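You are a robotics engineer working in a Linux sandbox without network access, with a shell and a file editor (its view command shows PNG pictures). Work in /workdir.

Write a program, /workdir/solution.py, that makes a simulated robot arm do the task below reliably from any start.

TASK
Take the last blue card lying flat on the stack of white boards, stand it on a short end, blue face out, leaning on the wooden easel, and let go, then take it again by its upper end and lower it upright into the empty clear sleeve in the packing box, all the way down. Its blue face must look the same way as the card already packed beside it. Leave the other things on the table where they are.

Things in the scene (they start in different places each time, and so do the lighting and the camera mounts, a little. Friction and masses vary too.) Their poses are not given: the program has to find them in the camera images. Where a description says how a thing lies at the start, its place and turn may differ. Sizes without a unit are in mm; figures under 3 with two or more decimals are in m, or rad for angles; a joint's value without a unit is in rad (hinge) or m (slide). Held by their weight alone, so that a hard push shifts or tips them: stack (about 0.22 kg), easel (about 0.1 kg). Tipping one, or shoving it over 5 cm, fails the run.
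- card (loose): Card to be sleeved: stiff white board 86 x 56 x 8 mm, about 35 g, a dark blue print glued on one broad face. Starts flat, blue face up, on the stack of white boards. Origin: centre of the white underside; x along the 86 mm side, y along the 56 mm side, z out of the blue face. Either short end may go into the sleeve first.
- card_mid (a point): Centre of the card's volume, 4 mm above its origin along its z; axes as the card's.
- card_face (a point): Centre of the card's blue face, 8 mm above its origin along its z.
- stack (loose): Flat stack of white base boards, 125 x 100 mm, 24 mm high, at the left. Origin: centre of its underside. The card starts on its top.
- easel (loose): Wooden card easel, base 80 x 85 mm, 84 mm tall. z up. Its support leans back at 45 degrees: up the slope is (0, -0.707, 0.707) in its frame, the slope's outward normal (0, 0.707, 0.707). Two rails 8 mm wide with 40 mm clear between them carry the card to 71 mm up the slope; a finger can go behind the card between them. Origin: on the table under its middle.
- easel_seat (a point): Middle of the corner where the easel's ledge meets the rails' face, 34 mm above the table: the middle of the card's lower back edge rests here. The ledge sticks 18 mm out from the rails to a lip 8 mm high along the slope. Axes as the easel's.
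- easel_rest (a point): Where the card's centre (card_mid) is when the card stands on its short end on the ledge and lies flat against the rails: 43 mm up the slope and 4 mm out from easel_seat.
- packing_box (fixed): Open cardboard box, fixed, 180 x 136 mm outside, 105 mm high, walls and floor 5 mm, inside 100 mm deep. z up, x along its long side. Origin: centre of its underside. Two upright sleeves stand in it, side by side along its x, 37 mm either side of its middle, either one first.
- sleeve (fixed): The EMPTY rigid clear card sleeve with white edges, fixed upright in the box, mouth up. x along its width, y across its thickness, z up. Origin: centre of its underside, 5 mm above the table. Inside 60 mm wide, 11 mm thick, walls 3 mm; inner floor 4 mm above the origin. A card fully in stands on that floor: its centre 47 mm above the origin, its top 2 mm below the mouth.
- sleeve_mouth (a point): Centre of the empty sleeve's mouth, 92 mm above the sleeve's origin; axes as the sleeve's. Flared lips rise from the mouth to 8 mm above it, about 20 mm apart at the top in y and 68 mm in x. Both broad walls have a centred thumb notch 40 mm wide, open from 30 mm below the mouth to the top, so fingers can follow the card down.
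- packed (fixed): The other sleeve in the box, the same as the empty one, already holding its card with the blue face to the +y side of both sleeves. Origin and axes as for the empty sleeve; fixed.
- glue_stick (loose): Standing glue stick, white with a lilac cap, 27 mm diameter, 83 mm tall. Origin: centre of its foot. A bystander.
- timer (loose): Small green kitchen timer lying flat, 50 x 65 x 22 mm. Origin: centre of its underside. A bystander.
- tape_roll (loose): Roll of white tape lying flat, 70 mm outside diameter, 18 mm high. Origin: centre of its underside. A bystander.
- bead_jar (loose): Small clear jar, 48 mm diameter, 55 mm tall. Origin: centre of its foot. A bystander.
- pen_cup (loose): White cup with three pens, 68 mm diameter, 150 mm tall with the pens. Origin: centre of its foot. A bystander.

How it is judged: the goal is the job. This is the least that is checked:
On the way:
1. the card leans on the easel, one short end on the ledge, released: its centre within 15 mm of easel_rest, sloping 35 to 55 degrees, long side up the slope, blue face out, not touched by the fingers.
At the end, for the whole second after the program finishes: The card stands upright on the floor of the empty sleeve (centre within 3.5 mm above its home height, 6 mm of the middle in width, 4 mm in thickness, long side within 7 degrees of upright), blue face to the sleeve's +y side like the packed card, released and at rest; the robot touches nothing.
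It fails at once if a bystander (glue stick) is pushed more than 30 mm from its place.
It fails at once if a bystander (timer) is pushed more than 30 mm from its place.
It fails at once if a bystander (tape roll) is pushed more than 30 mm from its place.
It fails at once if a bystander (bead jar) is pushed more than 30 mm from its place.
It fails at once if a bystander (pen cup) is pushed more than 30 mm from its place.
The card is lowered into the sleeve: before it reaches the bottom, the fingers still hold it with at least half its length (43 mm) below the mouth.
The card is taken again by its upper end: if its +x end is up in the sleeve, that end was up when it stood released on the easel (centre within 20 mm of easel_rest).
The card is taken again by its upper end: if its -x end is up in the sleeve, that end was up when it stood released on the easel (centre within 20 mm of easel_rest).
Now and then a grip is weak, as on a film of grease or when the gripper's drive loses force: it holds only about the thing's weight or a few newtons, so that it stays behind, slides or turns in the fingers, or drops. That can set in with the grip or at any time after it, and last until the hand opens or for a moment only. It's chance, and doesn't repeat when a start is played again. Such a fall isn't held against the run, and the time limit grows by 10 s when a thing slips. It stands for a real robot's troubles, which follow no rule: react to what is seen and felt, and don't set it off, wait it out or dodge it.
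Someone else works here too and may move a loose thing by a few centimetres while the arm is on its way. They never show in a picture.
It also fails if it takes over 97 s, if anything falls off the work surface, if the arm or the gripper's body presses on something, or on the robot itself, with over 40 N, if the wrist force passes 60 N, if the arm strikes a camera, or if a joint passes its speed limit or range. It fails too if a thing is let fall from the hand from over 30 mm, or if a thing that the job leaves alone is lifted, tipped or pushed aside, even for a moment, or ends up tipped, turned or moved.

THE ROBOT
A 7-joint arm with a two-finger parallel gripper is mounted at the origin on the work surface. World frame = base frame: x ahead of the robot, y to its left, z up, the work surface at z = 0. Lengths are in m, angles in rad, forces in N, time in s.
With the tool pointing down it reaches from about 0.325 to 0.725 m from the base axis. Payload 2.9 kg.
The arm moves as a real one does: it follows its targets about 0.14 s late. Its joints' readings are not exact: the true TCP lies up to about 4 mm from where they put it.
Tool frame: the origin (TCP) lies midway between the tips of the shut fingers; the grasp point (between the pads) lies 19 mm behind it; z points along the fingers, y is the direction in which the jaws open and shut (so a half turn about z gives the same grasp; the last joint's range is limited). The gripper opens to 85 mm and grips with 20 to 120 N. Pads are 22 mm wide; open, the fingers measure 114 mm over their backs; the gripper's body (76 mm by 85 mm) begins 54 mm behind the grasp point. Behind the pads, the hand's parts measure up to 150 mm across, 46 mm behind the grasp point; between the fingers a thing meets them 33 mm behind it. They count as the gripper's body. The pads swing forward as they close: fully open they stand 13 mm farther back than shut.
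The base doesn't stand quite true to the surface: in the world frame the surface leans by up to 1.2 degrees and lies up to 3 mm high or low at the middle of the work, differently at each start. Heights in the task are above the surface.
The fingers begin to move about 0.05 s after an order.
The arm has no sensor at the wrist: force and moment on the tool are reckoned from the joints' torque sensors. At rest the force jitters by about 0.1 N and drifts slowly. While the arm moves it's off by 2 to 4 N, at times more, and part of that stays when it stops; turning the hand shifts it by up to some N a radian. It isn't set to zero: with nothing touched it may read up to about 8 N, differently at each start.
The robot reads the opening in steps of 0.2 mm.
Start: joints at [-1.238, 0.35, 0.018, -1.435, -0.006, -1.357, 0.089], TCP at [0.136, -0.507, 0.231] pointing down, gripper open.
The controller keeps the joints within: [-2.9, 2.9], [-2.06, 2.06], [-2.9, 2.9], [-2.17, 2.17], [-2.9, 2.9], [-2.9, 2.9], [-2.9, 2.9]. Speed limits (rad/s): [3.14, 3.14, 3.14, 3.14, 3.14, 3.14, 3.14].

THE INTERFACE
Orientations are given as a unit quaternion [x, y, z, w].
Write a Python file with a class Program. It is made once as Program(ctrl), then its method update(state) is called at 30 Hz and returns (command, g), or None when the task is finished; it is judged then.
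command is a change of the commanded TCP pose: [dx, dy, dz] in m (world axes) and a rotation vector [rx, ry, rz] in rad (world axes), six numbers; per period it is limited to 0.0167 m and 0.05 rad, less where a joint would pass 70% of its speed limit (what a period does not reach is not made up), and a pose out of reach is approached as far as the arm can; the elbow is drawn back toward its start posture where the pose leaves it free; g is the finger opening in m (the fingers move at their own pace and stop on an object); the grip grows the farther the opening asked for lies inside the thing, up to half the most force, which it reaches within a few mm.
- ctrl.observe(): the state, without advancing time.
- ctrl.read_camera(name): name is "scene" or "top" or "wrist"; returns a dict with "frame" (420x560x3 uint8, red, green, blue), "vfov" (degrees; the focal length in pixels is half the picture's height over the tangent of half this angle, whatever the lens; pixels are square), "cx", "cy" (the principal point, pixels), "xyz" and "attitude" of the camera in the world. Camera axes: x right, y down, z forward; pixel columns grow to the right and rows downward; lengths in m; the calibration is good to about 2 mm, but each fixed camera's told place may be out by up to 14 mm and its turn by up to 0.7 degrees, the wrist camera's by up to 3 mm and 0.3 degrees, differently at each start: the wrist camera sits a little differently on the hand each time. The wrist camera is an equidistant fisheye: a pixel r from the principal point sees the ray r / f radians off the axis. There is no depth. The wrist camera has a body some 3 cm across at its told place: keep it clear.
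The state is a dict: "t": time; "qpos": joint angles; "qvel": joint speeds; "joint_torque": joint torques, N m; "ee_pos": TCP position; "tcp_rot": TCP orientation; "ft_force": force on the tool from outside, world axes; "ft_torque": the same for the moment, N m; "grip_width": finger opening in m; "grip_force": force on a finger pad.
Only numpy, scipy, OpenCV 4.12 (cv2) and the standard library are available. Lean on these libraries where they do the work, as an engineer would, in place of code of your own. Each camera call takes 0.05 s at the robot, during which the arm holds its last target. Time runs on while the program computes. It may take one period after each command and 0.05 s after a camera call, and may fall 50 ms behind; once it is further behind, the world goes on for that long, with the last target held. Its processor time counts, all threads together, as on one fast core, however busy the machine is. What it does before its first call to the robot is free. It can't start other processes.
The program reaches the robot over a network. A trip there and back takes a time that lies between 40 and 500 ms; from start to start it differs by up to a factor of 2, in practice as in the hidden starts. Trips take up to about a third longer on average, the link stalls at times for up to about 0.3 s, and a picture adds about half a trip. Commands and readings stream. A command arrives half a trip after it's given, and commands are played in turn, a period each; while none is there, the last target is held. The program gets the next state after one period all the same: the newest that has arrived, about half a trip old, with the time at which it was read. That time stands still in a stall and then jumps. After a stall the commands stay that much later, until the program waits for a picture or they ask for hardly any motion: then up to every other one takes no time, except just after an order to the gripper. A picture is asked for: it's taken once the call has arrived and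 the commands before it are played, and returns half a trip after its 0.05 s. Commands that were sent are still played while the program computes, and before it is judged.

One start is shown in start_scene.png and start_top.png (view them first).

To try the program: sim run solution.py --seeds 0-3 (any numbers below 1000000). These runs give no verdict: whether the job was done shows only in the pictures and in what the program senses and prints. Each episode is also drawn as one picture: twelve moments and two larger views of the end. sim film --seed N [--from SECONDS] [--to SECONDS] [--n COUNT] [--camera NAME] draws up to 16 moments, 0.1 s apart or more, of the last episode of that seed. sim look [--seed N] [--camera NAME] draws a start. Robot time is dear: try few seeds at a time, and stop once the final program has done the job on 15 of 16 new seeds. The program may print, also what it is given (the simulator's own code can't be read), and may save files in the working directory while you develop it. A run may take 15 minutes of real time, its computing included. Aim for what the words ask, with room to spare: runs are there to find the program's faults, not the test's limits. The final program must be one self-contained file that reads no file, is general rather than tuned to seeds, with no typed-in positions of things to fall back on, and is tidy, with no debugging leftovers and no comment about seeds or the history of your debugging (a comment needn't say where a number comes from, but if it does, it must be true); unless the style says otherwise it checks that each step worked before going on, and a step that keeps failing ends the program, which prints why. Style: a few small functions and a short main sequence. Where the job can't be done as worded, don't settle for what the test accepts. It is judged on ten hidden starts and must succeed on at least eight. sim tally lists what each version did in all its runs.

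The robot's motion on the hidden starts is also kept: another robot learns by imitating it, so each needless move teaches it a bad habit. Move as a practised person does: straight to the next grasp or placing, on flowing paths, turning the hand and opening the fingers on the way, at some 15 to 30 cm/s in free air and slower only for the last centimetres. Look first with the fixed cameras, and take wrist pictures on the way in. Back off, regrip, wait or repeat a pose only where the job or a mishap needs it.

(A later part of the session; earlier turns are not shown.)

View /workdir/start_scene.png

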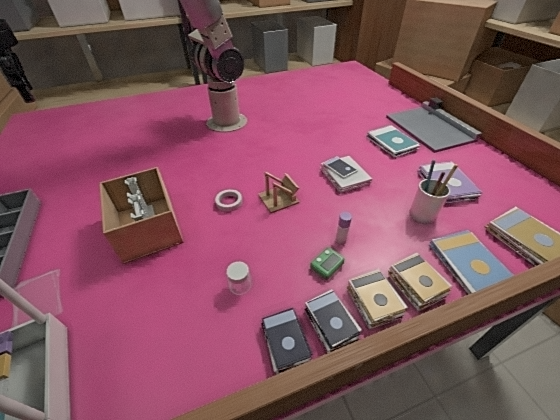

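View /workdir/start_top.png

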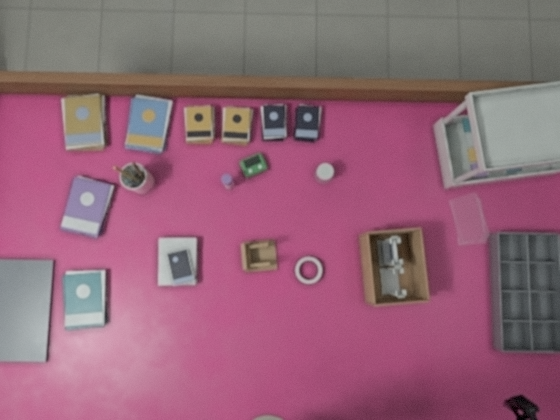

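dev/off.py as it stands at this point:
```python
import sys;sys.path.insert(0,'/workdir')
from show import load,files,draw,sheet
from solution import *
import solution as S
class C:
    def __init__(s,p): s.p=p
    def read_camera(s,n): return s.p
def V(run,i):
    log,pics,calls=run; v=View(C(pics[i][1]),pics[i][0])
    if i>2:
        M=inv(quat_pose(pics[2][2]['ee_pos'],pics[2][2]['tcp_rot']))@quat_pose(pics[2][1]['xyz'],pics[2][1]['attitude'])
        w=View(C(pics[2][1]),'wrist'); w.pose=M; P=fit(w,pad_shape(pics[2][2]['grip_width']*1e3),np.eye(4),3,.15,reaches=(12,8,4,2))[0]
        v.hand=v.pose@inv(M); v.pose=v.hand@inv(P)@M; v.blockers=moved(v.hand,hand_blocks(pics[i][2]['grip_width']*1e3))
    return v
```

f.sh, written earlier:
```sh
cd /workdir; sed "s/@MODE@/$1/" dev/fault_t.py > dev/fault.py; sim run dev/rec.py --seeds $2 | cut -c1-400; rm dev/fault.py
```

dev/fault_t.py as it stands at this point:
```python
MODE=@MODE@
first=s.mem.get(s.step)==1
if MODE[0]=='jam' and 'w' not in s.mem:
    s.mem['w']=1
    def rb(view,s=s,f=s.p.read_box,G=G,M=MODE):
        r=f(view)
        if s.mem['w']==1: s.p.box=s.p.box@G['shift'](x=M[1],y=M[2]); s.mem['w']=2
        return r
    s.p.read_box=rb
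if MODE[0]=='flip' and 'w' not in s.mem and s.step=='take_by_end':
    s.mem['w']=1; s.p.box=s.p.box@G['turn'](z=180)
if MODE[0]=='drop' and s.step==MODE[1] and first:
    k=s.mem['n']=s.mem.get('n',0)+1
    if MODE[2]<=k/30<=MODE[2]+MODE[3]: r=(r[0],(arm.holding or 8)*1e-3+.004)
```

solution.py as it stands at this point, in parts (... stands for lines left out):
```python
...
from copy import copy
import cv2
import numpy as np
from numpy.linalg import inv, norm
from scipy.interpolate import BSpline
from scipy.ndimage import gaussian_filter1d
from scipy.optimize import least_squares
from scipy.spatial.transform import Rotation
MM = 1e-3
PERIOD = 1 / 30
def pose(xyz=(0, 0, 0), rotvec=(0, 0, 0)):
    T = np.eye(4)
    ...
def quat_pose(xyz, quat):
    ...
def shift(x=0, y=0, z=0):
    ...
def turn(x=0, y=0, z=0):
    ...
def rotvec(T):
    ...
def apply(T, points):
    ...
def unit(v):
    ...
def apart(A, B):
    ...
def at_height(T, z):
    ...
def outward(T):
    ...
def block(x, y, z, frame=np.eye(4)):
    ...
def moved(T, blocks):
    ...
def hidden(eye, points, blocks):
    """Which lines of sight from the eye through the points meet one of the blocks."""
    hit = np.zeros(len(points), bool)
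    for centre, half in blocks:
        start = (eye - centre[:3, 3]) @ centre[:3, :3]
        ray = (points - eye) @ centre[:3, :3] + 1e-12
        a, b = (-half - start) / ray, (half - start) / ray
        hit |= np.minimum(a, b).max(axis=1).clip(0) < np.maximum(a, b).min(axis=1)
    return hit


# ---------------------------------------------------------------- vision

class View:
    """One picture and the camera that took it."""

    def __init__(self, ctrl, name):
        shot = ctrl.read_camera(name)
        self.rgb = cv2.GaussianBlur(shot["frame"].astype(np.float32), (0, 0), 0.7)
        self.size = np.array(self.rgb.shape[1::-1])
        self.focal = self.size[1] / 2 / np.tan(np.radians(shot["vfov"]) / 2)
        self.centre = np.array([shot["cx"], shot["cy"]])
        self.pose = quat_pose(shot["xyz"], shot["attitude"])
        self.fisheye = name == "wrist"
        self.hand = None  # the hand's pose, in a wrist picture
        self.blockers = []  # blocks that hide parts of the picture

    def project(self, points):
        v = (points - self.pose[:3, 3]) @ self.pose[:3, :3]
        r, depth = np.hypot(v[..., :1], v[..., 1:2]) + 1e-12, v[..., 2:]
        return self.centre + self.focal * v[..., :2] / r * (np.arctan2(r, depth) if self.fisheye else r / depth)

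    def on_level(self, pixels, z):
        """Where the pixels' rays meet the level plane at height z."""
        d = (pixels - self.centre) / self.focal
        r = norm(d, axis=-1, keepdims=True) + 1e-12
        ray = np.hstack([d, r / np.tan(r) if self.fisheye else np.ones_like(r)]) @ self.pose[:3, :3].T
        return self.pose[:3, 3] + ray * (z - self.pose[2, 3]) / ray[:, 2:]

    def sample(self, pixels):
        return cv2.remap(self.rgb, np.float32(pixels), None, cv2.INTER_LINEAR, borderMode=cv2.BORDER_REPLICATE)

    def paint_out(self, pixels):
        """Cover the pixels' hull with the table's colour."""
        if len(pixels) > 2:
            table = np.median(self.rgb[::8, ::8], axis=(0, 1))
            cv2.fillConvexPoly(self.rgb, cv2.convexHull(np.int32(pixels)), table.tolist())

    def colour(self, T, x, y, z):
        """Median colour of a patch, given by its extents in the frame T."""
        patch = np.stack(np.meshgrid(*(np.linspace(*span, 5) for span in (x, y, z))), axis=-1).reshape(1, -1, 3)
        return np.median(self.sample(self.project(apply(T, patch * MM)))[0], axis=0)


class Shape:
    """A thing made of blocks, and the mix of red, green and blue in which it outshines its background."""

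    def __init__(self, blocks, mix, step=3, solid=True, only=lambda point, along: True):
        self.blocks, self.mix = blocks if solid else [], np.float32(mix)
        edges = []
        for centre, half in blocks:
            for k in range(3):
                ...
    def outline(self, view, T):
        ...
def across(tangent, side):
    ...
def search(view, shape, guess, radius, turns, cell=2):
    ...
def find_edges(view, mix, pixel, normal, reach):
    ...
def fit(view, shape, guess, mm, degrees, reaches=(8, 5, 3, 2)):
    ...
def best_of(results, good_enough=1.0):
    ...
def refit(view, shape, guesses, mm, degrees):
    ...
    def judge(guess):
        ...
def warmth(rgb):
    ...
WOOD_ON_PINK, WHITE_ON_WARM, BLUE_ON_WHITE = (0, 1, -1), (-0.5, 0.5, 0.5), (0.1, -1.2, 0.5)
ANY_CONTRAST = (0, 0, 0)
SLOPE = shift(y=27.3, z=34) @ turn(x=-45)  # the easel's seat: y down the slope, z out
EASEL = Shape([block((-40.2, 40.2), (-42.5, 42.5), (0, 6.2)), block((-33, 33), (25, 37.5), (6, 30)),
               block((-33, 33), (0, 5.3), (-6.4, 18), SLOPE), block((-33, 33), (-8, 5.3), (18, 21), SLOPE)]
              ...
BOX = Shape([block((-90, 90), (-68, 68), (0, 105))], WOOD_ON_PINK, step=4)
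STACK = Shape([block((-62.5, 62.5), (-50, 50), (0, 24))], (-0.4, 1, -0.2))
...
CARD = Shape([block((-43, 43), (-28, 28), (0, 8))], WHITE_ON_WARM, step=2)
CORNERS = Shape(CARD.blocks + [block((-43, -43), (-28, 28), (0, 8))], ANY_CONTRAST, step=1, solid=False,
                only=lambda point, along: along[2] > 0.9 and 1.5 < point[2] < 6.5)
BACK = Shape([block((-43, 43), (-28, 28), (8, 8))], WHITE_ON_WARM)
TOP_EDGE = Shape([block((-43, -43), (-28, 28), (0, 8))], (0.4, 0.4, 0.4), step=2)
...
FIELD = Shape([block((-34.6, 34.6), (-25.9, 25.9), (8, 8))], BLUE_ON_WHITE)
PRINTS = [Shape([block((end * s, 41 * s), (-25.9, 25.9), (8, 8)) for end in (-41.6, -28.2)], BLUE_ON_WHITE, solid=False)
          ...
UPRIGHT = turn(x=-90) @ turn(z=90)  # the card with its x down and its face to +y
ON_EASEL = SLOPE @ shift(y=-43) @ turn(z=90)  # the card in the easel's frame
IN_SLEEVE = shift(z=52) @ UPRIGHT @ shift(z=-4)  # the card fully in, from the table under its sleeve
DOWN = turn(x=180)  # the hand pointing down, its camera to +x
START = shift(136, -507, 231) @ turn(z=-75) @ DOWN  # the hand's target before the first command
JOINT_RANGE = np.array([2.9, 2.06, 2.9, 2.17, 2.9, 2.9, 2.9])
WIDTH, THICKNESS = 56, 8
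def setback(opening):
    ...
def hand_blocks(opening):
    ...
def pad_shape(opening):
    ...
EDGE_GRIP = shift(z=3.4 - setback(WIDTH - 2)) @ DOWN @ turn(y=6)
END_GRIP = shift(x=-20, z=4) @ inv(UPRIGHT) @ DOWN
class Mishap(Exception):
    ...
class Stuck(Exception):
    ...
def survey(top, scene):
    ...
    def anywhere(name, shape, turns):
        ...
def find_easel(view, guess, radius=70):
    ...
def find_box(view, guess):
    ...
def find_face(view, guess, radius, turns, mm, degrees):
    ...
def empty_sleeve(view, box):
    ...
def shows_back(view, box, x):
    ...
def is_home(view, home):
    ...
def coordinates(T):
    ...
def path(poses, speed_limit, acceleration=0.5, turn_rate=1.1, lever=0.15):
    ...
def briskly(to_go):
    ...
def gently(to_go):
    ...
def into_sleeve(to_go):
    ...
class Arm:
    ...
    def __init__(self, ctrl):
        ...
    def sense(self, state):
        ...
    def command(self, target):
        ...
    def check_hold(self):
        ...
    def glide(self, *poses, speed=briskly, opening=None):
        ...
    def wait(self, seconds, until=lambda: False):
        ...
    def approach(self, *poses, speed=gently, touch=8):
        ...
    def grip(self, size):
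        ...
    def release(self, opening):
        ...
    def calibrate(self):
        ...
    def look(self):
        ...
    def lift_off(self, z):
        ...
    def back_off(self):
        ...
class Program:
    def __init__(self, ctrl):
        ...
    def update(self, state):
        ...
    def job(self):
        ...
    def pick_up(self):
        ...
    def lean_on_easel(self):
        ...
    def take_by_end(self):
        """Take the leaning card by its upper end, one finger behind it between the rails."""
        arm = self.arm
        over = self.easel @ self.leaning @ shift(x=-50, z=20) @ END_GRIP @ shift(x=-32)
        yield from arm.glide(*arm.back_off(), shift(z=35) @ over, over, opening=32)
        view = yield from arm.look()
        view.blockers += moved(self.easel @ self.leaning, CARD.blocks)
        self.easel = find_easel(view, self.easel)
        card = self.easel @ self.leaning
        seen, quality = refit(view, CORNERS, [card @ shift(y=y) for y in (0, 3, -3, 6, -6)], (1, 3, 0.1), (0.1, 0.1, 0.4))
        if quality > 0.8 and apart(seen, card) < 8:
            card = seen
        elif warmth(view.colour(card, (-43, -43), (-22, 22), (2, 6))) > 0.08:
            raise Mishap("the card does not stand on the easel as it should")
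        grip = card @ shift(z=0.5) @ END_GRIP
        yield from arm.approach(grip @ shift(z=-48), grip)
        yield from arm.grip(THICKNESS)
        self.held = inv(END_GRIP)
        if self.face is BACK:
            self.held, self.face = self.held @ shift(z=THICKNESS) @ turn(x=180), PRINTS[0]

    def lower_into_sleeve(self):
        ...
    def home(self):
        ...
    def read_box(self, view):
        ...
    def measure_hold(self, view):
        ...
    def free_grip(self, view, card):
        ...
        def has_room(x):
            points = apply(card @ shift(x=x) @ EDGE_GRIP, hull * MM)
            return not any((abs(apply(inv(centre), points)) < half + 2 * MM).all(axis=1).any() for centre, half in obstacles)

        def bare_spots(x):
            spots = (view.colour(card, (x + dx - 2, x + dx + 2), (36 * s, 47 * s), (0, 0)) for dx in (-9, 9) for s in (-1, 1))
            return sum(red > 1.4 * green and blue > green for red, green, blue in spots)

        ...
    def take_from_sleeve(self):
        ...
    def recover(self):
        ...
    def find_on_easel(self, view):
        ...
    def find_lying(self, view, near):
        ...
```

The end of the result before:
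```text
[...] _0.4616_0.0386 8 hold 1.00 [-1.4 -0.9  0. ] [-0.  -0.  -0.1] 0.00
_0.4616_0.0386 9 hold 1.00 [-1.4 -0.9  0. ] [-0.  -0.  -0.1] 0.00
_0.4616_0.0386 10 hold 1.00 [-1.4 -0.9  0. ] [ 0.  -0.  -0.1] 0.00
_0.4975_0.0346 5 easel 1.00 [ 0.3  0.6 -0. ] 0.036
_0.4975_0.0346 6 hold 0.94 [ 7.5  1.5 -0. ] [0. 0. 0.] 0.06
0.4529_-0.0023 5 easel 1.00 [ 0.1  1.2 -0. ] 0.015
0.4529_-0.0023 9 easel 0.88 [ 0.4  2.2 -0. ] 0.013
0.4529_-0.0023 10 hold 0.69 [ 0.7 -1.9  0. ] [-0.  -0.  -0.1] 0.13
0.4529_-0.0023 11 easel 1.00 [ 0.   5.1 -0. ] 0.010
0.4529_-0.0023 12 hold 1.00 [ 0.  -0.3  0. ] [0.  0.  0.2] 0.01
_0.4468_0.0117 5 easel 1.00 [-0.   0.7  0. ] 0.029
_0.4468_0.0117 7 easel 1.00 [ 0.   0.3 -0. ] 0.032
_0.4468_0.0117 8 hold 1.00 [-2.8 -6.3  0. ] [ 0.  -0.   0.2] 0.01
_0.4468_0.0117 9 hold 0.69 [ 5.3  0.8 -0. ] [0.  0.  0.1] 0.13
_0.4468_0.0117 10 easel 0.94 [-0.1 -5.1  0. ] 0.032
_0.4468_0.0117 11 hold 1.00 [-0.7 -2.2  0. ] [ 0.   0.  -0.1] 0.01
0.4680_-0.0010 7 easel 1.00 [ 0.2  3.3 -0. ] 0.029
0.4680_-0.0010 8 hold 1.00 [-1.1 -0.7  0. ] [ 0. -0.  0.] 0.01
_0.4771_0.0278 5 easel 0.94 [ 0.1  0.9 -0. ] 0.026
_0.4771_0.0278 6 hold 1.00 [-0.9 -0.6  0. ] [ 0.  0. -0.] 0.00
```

```bash
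cd /workdir && sed -i "s/s.p.box=s.p.box@G\['turn'\](z=180)/G['shows_back']=lambda *a:True/" dev/fault_t.py && sh dev/f.sh "('flip',)" 27
```

```text
seed 27: ran (34.99 s, 0.57 s of it while the program computed)
  peaks (forces smoothed over 0.04 s; joint_speed as a share of its limit): {'wrist_N': 12.27, 'joint_speed': 0.35}; upsets: ['easel was moved 32 mm at 4.5 s']
  printed:
    0.0 pick_ pads q1.00 at [0.7 2.6 1.6] d[0.7 2.6 1.6] r[ 0. -0. -0.]
    5.8 pick_ FIELD q1.00 at [536.2 303.9  26.1] d[ 0.2 -0.   2.1] r[ 0.1 -0.3  2.8] | warm -0.057 | warm 0.016 | PRINT q1.00 at [530.1 305.5  26.4] d[ 0.1 -0.   0.3] r[ 0.1 -0.4 -0. ]
    11.3 lean_ PRINT q1.00 at [486.9 125.5 137.5] d[1.6 0.1 2.1] r[0.2 0.1 0.1] | EASEL q0.98 at [453.2 144.4   4.9] d[2.5 4.8 4.9] r[ 0.3 -0.4  7.5]
    17.3 take_ EASEL q0.97 at [450.4 148.4   2.1] d[-0.8  2.  -2.8] r[-0.1 -0.4  0.2] | CORNERS q0.88 at [448.8 145.3  66.4] d[ 0.1  0.6 -0. ] r[-0.   0.  -0.1]
    22.4 lower CORNERS q1.00 at [ 495.1 -160.3  214.1] d[-0.7 -0.2  0. ] r[ 0.  -0.  -0.5] | BOX q1.00 at [ 511.6 -277.8   -2.6] d[-0.5  0.2 -2.6] r[0.6 0.2 1.4] | warm 0.181 | warm 0.009
    26.5 lower CORNERS q1.00 at [ 562.7 -160.3  210.1] d[ 0.9  0.2 -0. ] r[0.  0.  0.2] | BOX q1.00 at [ 514.9 -276.7   -2.5] d[-0.7  1.1 -0. ] r[ 0.5 -0.3  0. ] | warm 0.174 | warm 0.006
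    32.8 ** The card is in the sleeve.
    32.8 lower TOP_EDGE q0.94 at [ 478.  -269.7   49.3] d[ 0.1 -0.2 -0.9] r[ 0. -0. -0.]
    key 0.4407_0.0119 cpu [0.23, 0.06, 0.06] dF {'pick_': 5, 'lean_': 13, 'take_': 7, 'lower': 13} mingrip 58.44989776611328
seed 27 drawn, picture: /workdir/pics/film_22_27.png
1 run
```

```bash
cd /workdir && python3 - <<'E'
s=open('solution.py').read()
s=s.replace('''    """A thing made of blocks, and the mix of red, green and blue in which it outshines its background."""''','''    """A thing made of blocks, and the mix of red, green and blue in which it outshines its background.
    With a mix of zeros, any change of colour counts as an edge."""''')
open('solution.py','w').write(s)
E
awk 'length>120{print FILENAME":"FNR": "length}' solution.py; python3 -m pyflakes solution.py 2>&1 | head; wc -l solution.py
```

View /workdir/pics/film_22_27.png

```text
solution.py:629: 122
solution.py:692: 125
solution.py:695: 126
756 solution.py
```

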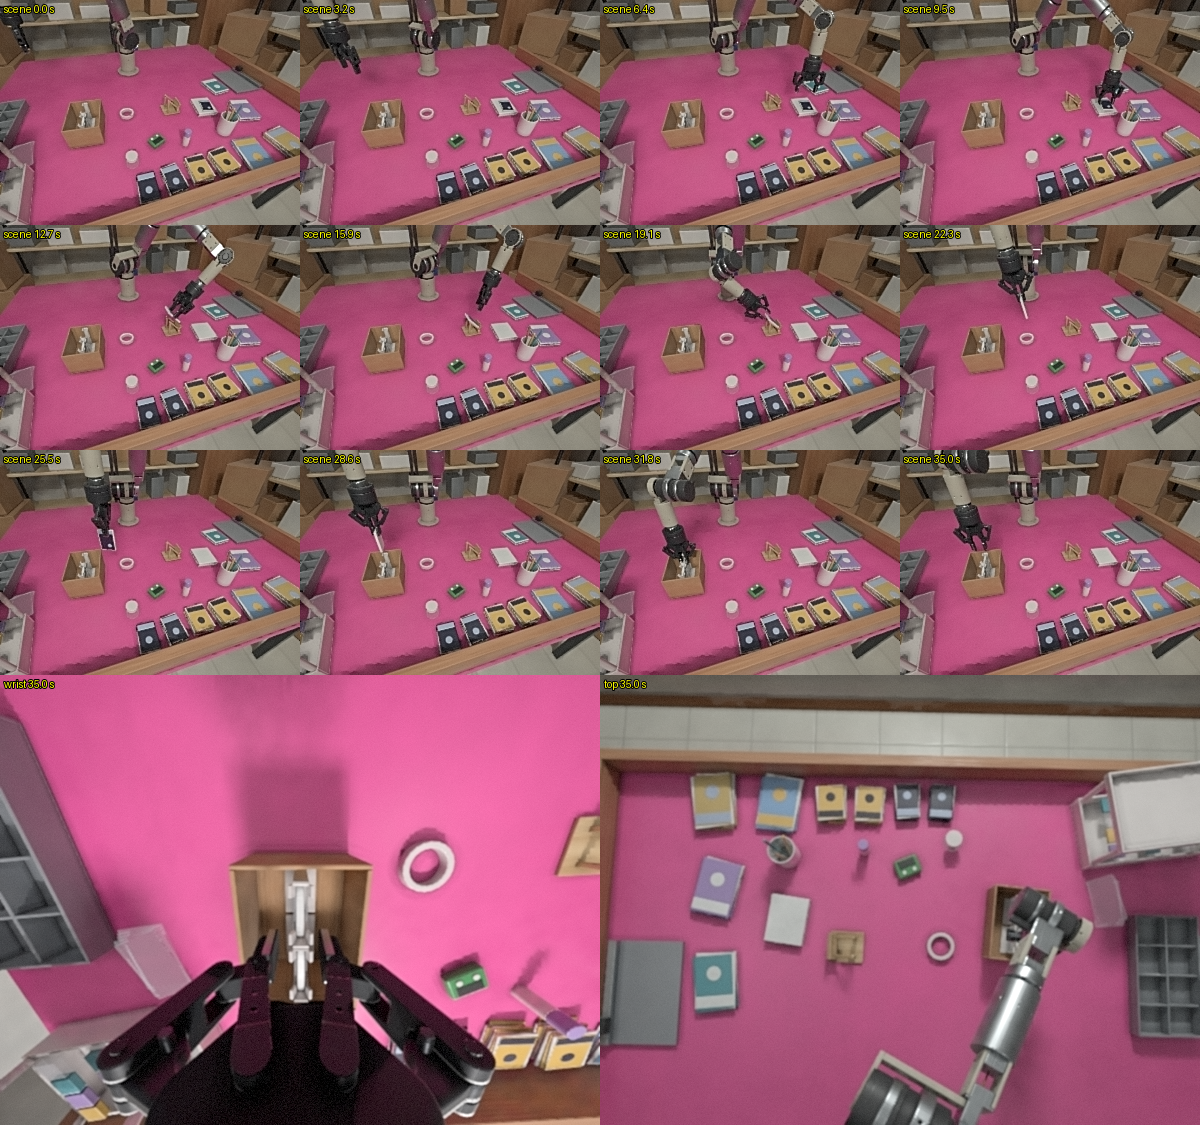

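```bash
cd /workdir && python3 - <<'E'
s=open('solution.py').read()
def rep(a,b):
    global s
    assert s.count(a)==1,a
    s=s.replace(a,b)
rep('''        seen, quality = refit(view, CORNERS, [card @ shift(y=y) for y in (0, 3, -3, 6, -6)], (1, 3, 0.1), (0.1, 0.1, 0.4))
''','''        places = [card @ shift(y=y) for y in (0, 3, -3, 6, -6)]
        seen, quality = refit(view, CORNERS, places, (1, 3, 0.1), (0.1, 0.1, 0.4))
''')
rep('''            return not any((abs(apply(inv(centre), points)) < half + 2 * MM).all(axis=1).any() for centre, half in obstacles)
''','''            return not any((abs(apply(inv(centre), points)) < half + 2 * MM).all(axis=1).any()
                           for centre, half in obstacles)
''')
rep('''            spots = (view.colour(card, (x + dx - 2, x + dx + 2), (36 * s, 47 * s), (0, 0)) for dx in (-9, 9) for s in (-1, 1))
''','''            spots = (view.colour(card, (x + dx - 2, x + dx + 2), (36 * s, 47 * s), (0, 0))
                     for dx in (-9, 9) for s in (-1, 1))
''')
open('solution.py','w').write(s)
E
sim run solution.py --seeds 100-103
```

```text
seed 100: ran (30.38 s, 0.35 s of it while the program computed)
  peaks (forces smoothed over 0.04 s; joint_speed as a share of its limit): {'wrist_N': 12.49, 'joint_speed': 0.31}
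  printed:
    The card is in the sleeve.
seed 101: ran (31.04 s, 0.35 s of it while the program computed)
  peaks (forces smoothed over 0.04 s; joint_speed as a share of its limit): {'wrist_N': 13.18, 'joint_speed': 0.35}
  printed:
    The card is in the sleeve.
seed 102: ran (27.84 s, 0.34 s of it while the program computed)
  peaks (forces smoothed over 0.04 s; joint_speed as a share of its limit): {'wrist_N': 19.07, 'joint_speed': 0.35}; upsets: ['easel was moved 26 mm at 3.7 s']
  printed:
    The card is in the sleeve.
seed 103: ran (29.12 s, 0.38 s of it while the program computed)
  peaks (forces smoothed over 0.04 s; joint_speed as a share of its limit): {'wrist_N': 8.29, 'joint_speed': 0.32}; upsets: ['easel was moved 18 mm at 4.0 s']
  printed:
    The card is in the sleeve.
seed 100 drawn, picture: /workdir/pics/film_26_100.png
seed 101 drawn, picture: /workdir/pics/film_26_101.png
seed 102 drawn, picture: /workdir/pics/film_26_102.png
seed 103 drawn, picture: /workdir/pics/film_26_103.png
4 run
```

View /workdir/pics/film_26_100.png

View /workdir/pics/film_26_101.png

View /workdir/pics/film_26_102.png

View /workdir/pics/film_26_103.png

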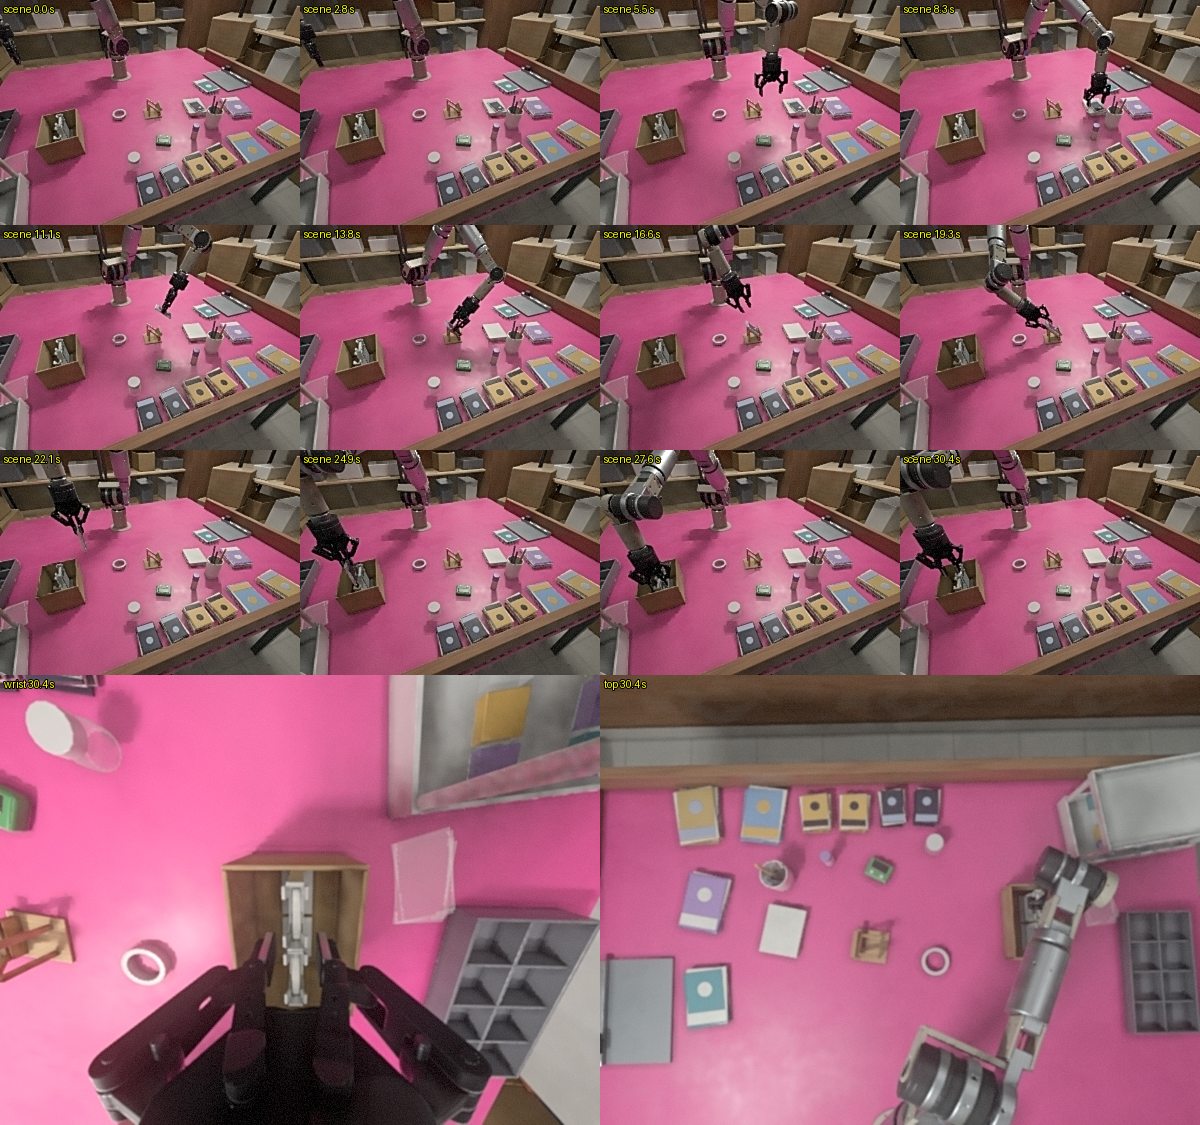

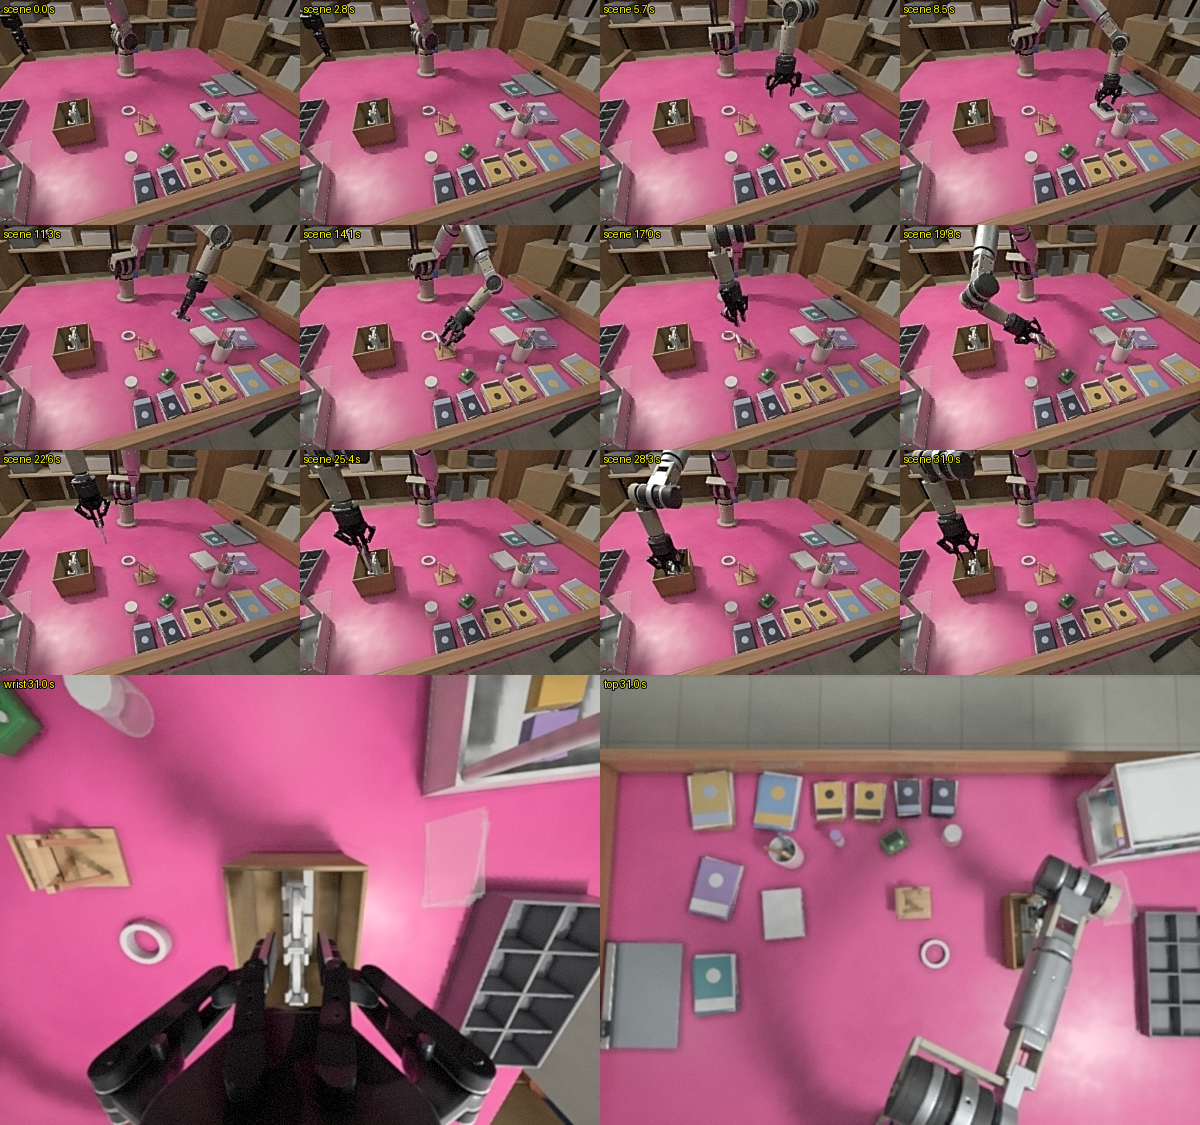

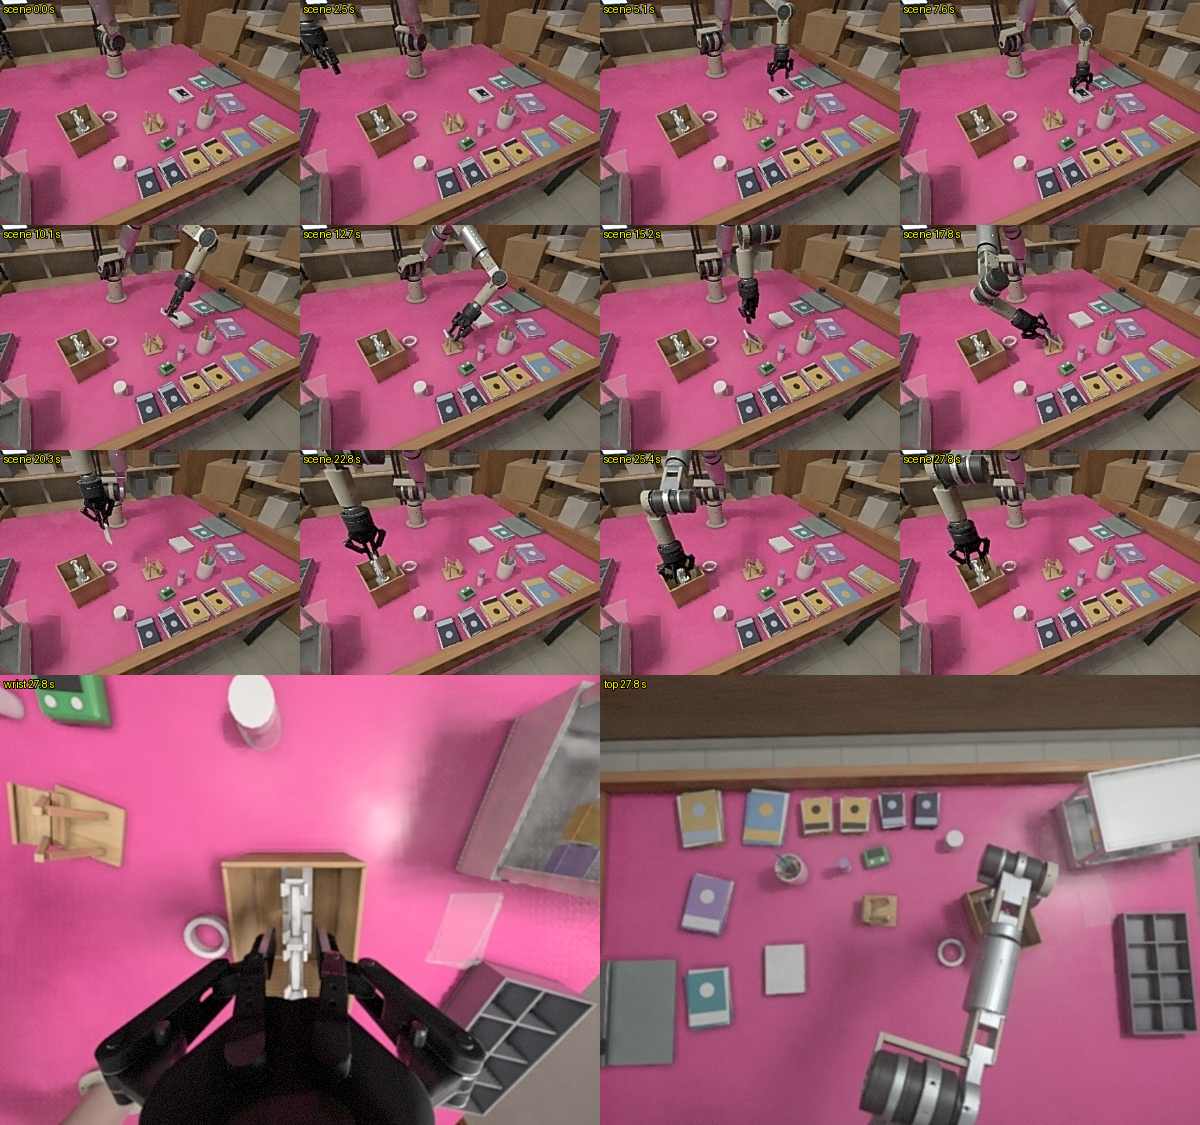

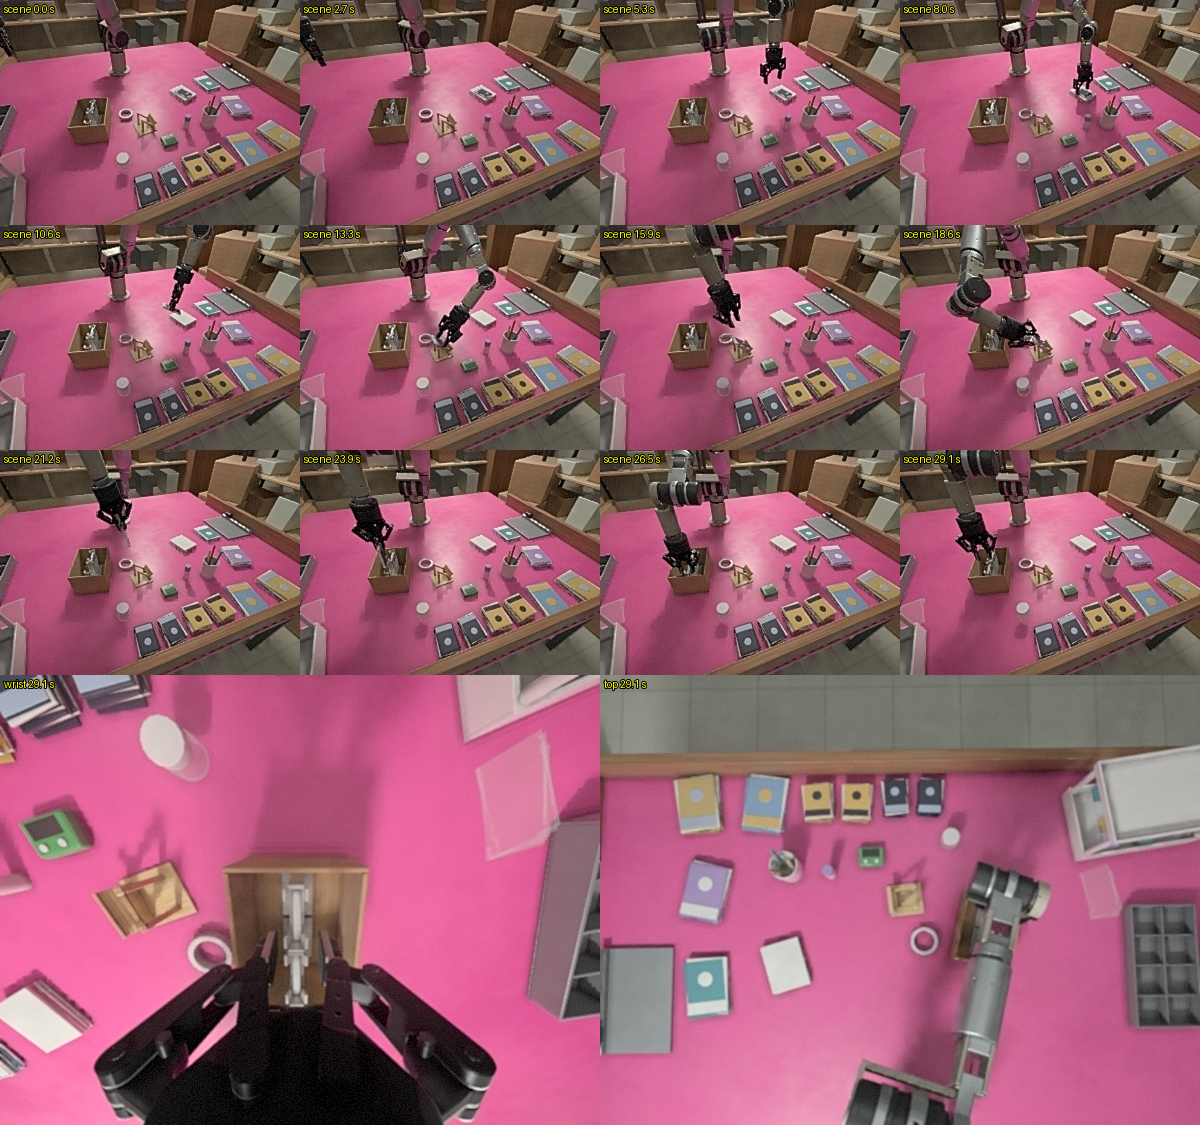

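```bash
cd /workdir && sim film --seed 103 --from 16.5 --to 20 --n 8 --camera scene; ls dev/look | head -5; ls dev/look | wc -l; cat dev/t1.py | head -40; sim look --help 2>&1 | head
```

```text
picture: /workdir/pics/part_1_103.png
top_10.png
top_11.png
top_12.png
top_13.png
top_14.png
24
import sys;sys.path.insert(0,'/workdir')
from draw import *
from solution import *
import time
log,pics=pickle.load(open('/workdir/dev/d/ex0.pkl','rb'))
top,scene=(View(p,False) for n,p,s in pics[:2])
t=time.time();r=survey(top,scene);print(time.time()-t)
for T in r: print(T[:3,3],np.arctan2(T[1,0],T[0,0]))
ims=[]
for s in range(10,34):
    p=dict(pics[0][1],frame=cv2.imread(f'look/top_{s}.png')[...,::-1]); v=View(p,False); c,e,b=survey(v,scene)
    print(s,c[:2,3],e[:2,3],b[:2,3],np.linalg.norm(e[:2,3]-b[:2,3]))
    ims.append(draw(v,[(PRINT,c),(EASEL,e),(BOX,b)],[.5,0,0],180,1.3)[100:350])
sheet(ims,4)
print(START, Rotation.from_matrix(START[:3,:3]).as_quat())
r=Rotation.identity()
for i,(q,s) in enumerate(zip([-1.238, 0.35, 0.018, -1.435, -0.006, -1.357, 0.089],(1,1,1,-1,1,-1,1))): r=r*Rotation.from_rotvec(q*s*np.array([0,0,1] if i%2==0 else [0,1,0]))
r=r*Rotation.from_rotvec([0,0,np.pi]);print(r.as_quat(),(r*Rotation.from_matrix(START[:3,:3]).inv()).as_rotvec())
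usage: sim look [-h] [--seed SEED] [--camera CAMERA]

options:
  -h, --help       show this help message and exit
  --seed SEED
  --camera CAMERA
```

View /workdir/pics/part_1_103.png

```bash
cd /workdir && for s in 100 101 102 103; do p=$(sim look --seed $s --camera top | grep -o '/workdir[^ ]*png'); cp $p dev/look/top_$s.png; done; cat > dev/t7.py <<'E'
from off import *
import glob,re
np.set_printoptions(precision=0,suppress=True,linewidth=250)
log,pics,calls=load('0')
scene=View(C(pics[1][1]),'scene')
def dist(points,blocks):
    return min(norm(np.maximum(abs(apply(inv(c),points))-h,0),axis=1).min() for c,h in blocks)*1e3
hull=np.array([(x,s*y,z) for s in(-1,1) for x,y,z in ((11,30,0),(-11,30,0),(18,66,-65),(-18,66,-65),(18,66,-85),(-18,66,-85),(38,42,-75),(-38,42,-75),(38,42,-150),(-38,42,-150))])*1e-3
for f in sorted(glob.glob('look/top_*.png')):
    v=View(C(dict(pics[0][1],frame=cv2.imread(f)[...,::-1])),'top')
    def anywhere(shape,turns):
        r,_=search(v,shape,shift(x=450),450,turns,cell=6); return search(v,shape,r,24,range(-9,10,3))[0]
    e=anywhere(EASEL,range(-45,45,15)); b=anywhere(BOX,range(-84,96,12))
    g=e@ON_EASEL@END_GRIP
    d=[dist(apply(shift(y=-dy)@g@shift(z=-k),hull),moved(b,BOX.blocks)) for dy in (0,30) for k in (0,20,48)]
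    print(f,e[:2,3]*1e3,np.degrees(rotvec(e))[2].round(),b[:2,3]*1e3,np.degrees(rotvec(b))[2].round(),np.array(d))
E
cd dev; python3 t7.py
```

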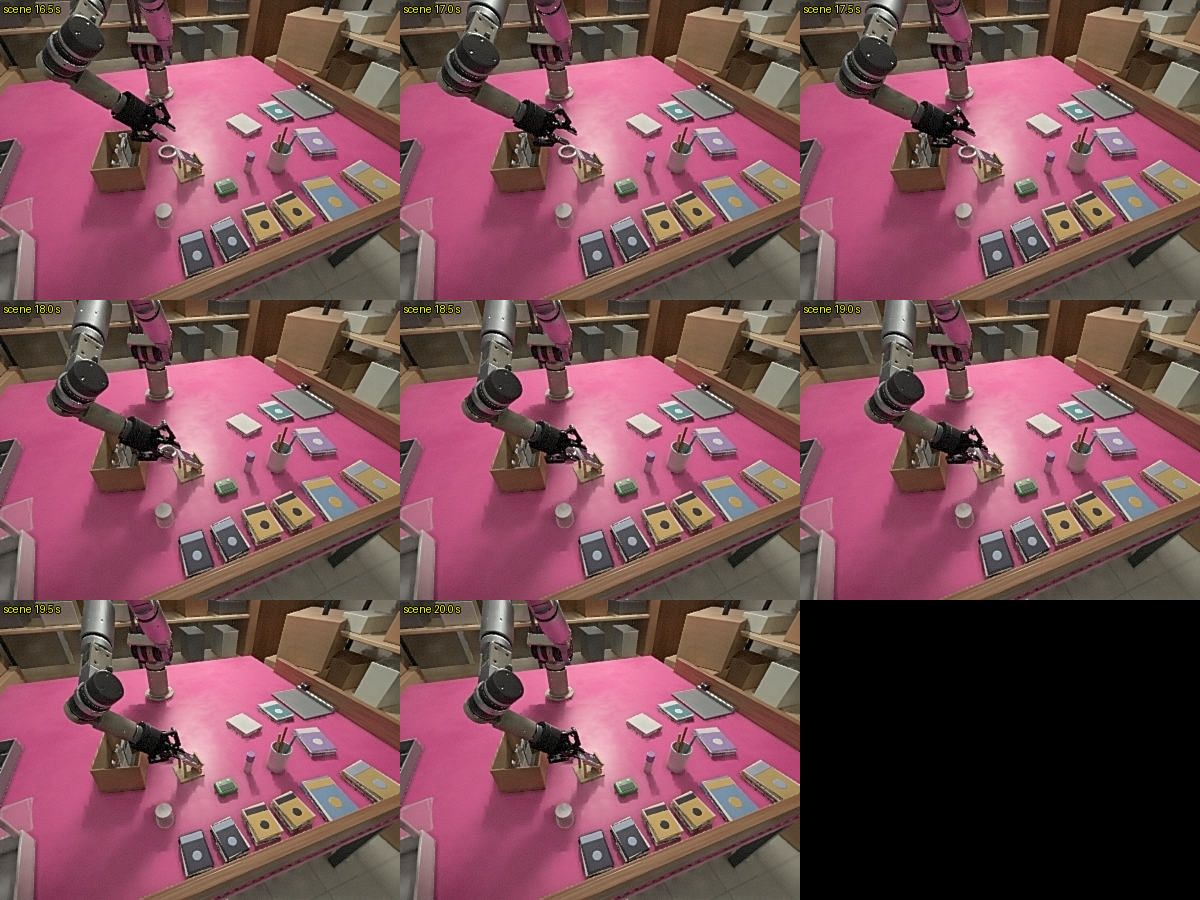

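```text
look/top_10.png [556. 152.] 0.0 [ 544. -232.] 12.0 [159. 152. 146. 132. 126. 123.]
look/top_100.png [474.  90.] -9.0 [ 526. -320.] 3.0 [197. 188. 179. 168. 160. 153.]
look/top_101.png [584. -20.] 0.0 [ 502. -320.] 0.0 [97. 95. 80. 74. 67. 53.]
look/top_102.png [590.  58.] -3.0 [ 534. -236.] 18.0 [75. 66. 51. 50. 36. 28.]
look/top_103.png [594.  16.] 6.0 [ 514. -198.] -15.0 [40. 27. 23. 11.  4. 10.]
look/top_11.png [502.  14.] -9.0 [ 580. -306.] 9.0 [118. 114. 110.  93.  92.  81.]
look/top_12.png [556. 156.] 0.0 [ 554. -298.] -3.0 [239. 229. 218. 210. 201. 191.]
look/top_13.png [504. 102.] 12.0 [ 470. -288.] -3.0 [176. 169. 161. 148. 142. 137.]
look/top_14.png [514.  96.] -9.0 [ 500. -232.] -3.0 [119. 114. 107.  93.  92.  78.]
look/top_15.png [496. 130.] 18.0 [ 522. -250.] 12.0 [164. 157. 150. 137. 131. 126.]
look/top_16.png [466.  30.] 0.0 [ 522. -312.] 18.0 [131. 126. 123. 106. 103.  96.]
look/top_17.png [484. -22.] -6.0 [ 510. -276.] -18.0 [44. 30. 26. 15.  4. 10.]
look/top_18.png [570.  88.] 15.0 [ 596. -262.] -18.0 [122. 119. 119.  97.  97.  92.]
look/top_19.png [476.  70.] -12.0 [ 532. -316.] 3.0 [174. 166. 159. 145. 139. 134.]
look/top_20.png [504.  92.] -12.0 [ 578. -334.] 9.0 [217. 208. 199. 188. 181. 173.]
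look/top_21.png [460.  42.] -6.0 [ 566. -312.] 6.0 [150. 143. 138. 122. 118. 112.]
look/top_22.png [506. 118.] -12.0 [ 544. -310.] 9.0 [213. 205. 195. 185. 177. 169.]
look/top_23.png [510. 104.] -6.0 [ 520. -306.] -6.0 [196. 187. 177. 167. 159. 152.]
look/top_24.png [552.  42.] -12.0 [ 586. -316.] 0.0 [145. 139. 134. 118. 113. 107.]
look/top_25.png [474.  34.] 18.0 [ 570. -222.] 0.0 [62. 54. 42. 37. 24. 21.]
look/top_26.png [510.  18.] -12.0 [ 574. -234.] -12.0 [45. 31. 27. 15.  4. 10.]
look/top_27.png [500. 134.] -3.0 [ 518. -270.] -9.0 [183. 175. 166. 155. 147. 141.]
look/top_28.png [538. 116.] 18.0 [ 522. -352.] -6.0 [252. 243. 232. 223. 214. 205.]
look/top_29.png [512.  96.] 15.0 [ 560. -318.] -12.0 [184. 176. 170. 156. 150. 145.]
look/top_30.png [434.  70.] 0.0 [ 570. -330.] 9.0 [201. 192. 182. 173. 165. 157.]
look/top_31.png [514.  92.] 15.0 [ 542. -244.] -15.0 [113. 111. 109.  89.  89.  81.]
look/top_32.png [512. 110.] 3.0 [ 560. -280.] 3.0 [182. 173. 165. 153. 146. 140.]
look/top_33.png [482.  28.] -18.0 [ 504. -272.] 6.0 [96. 95. 87. 73. 72. 59.]
```

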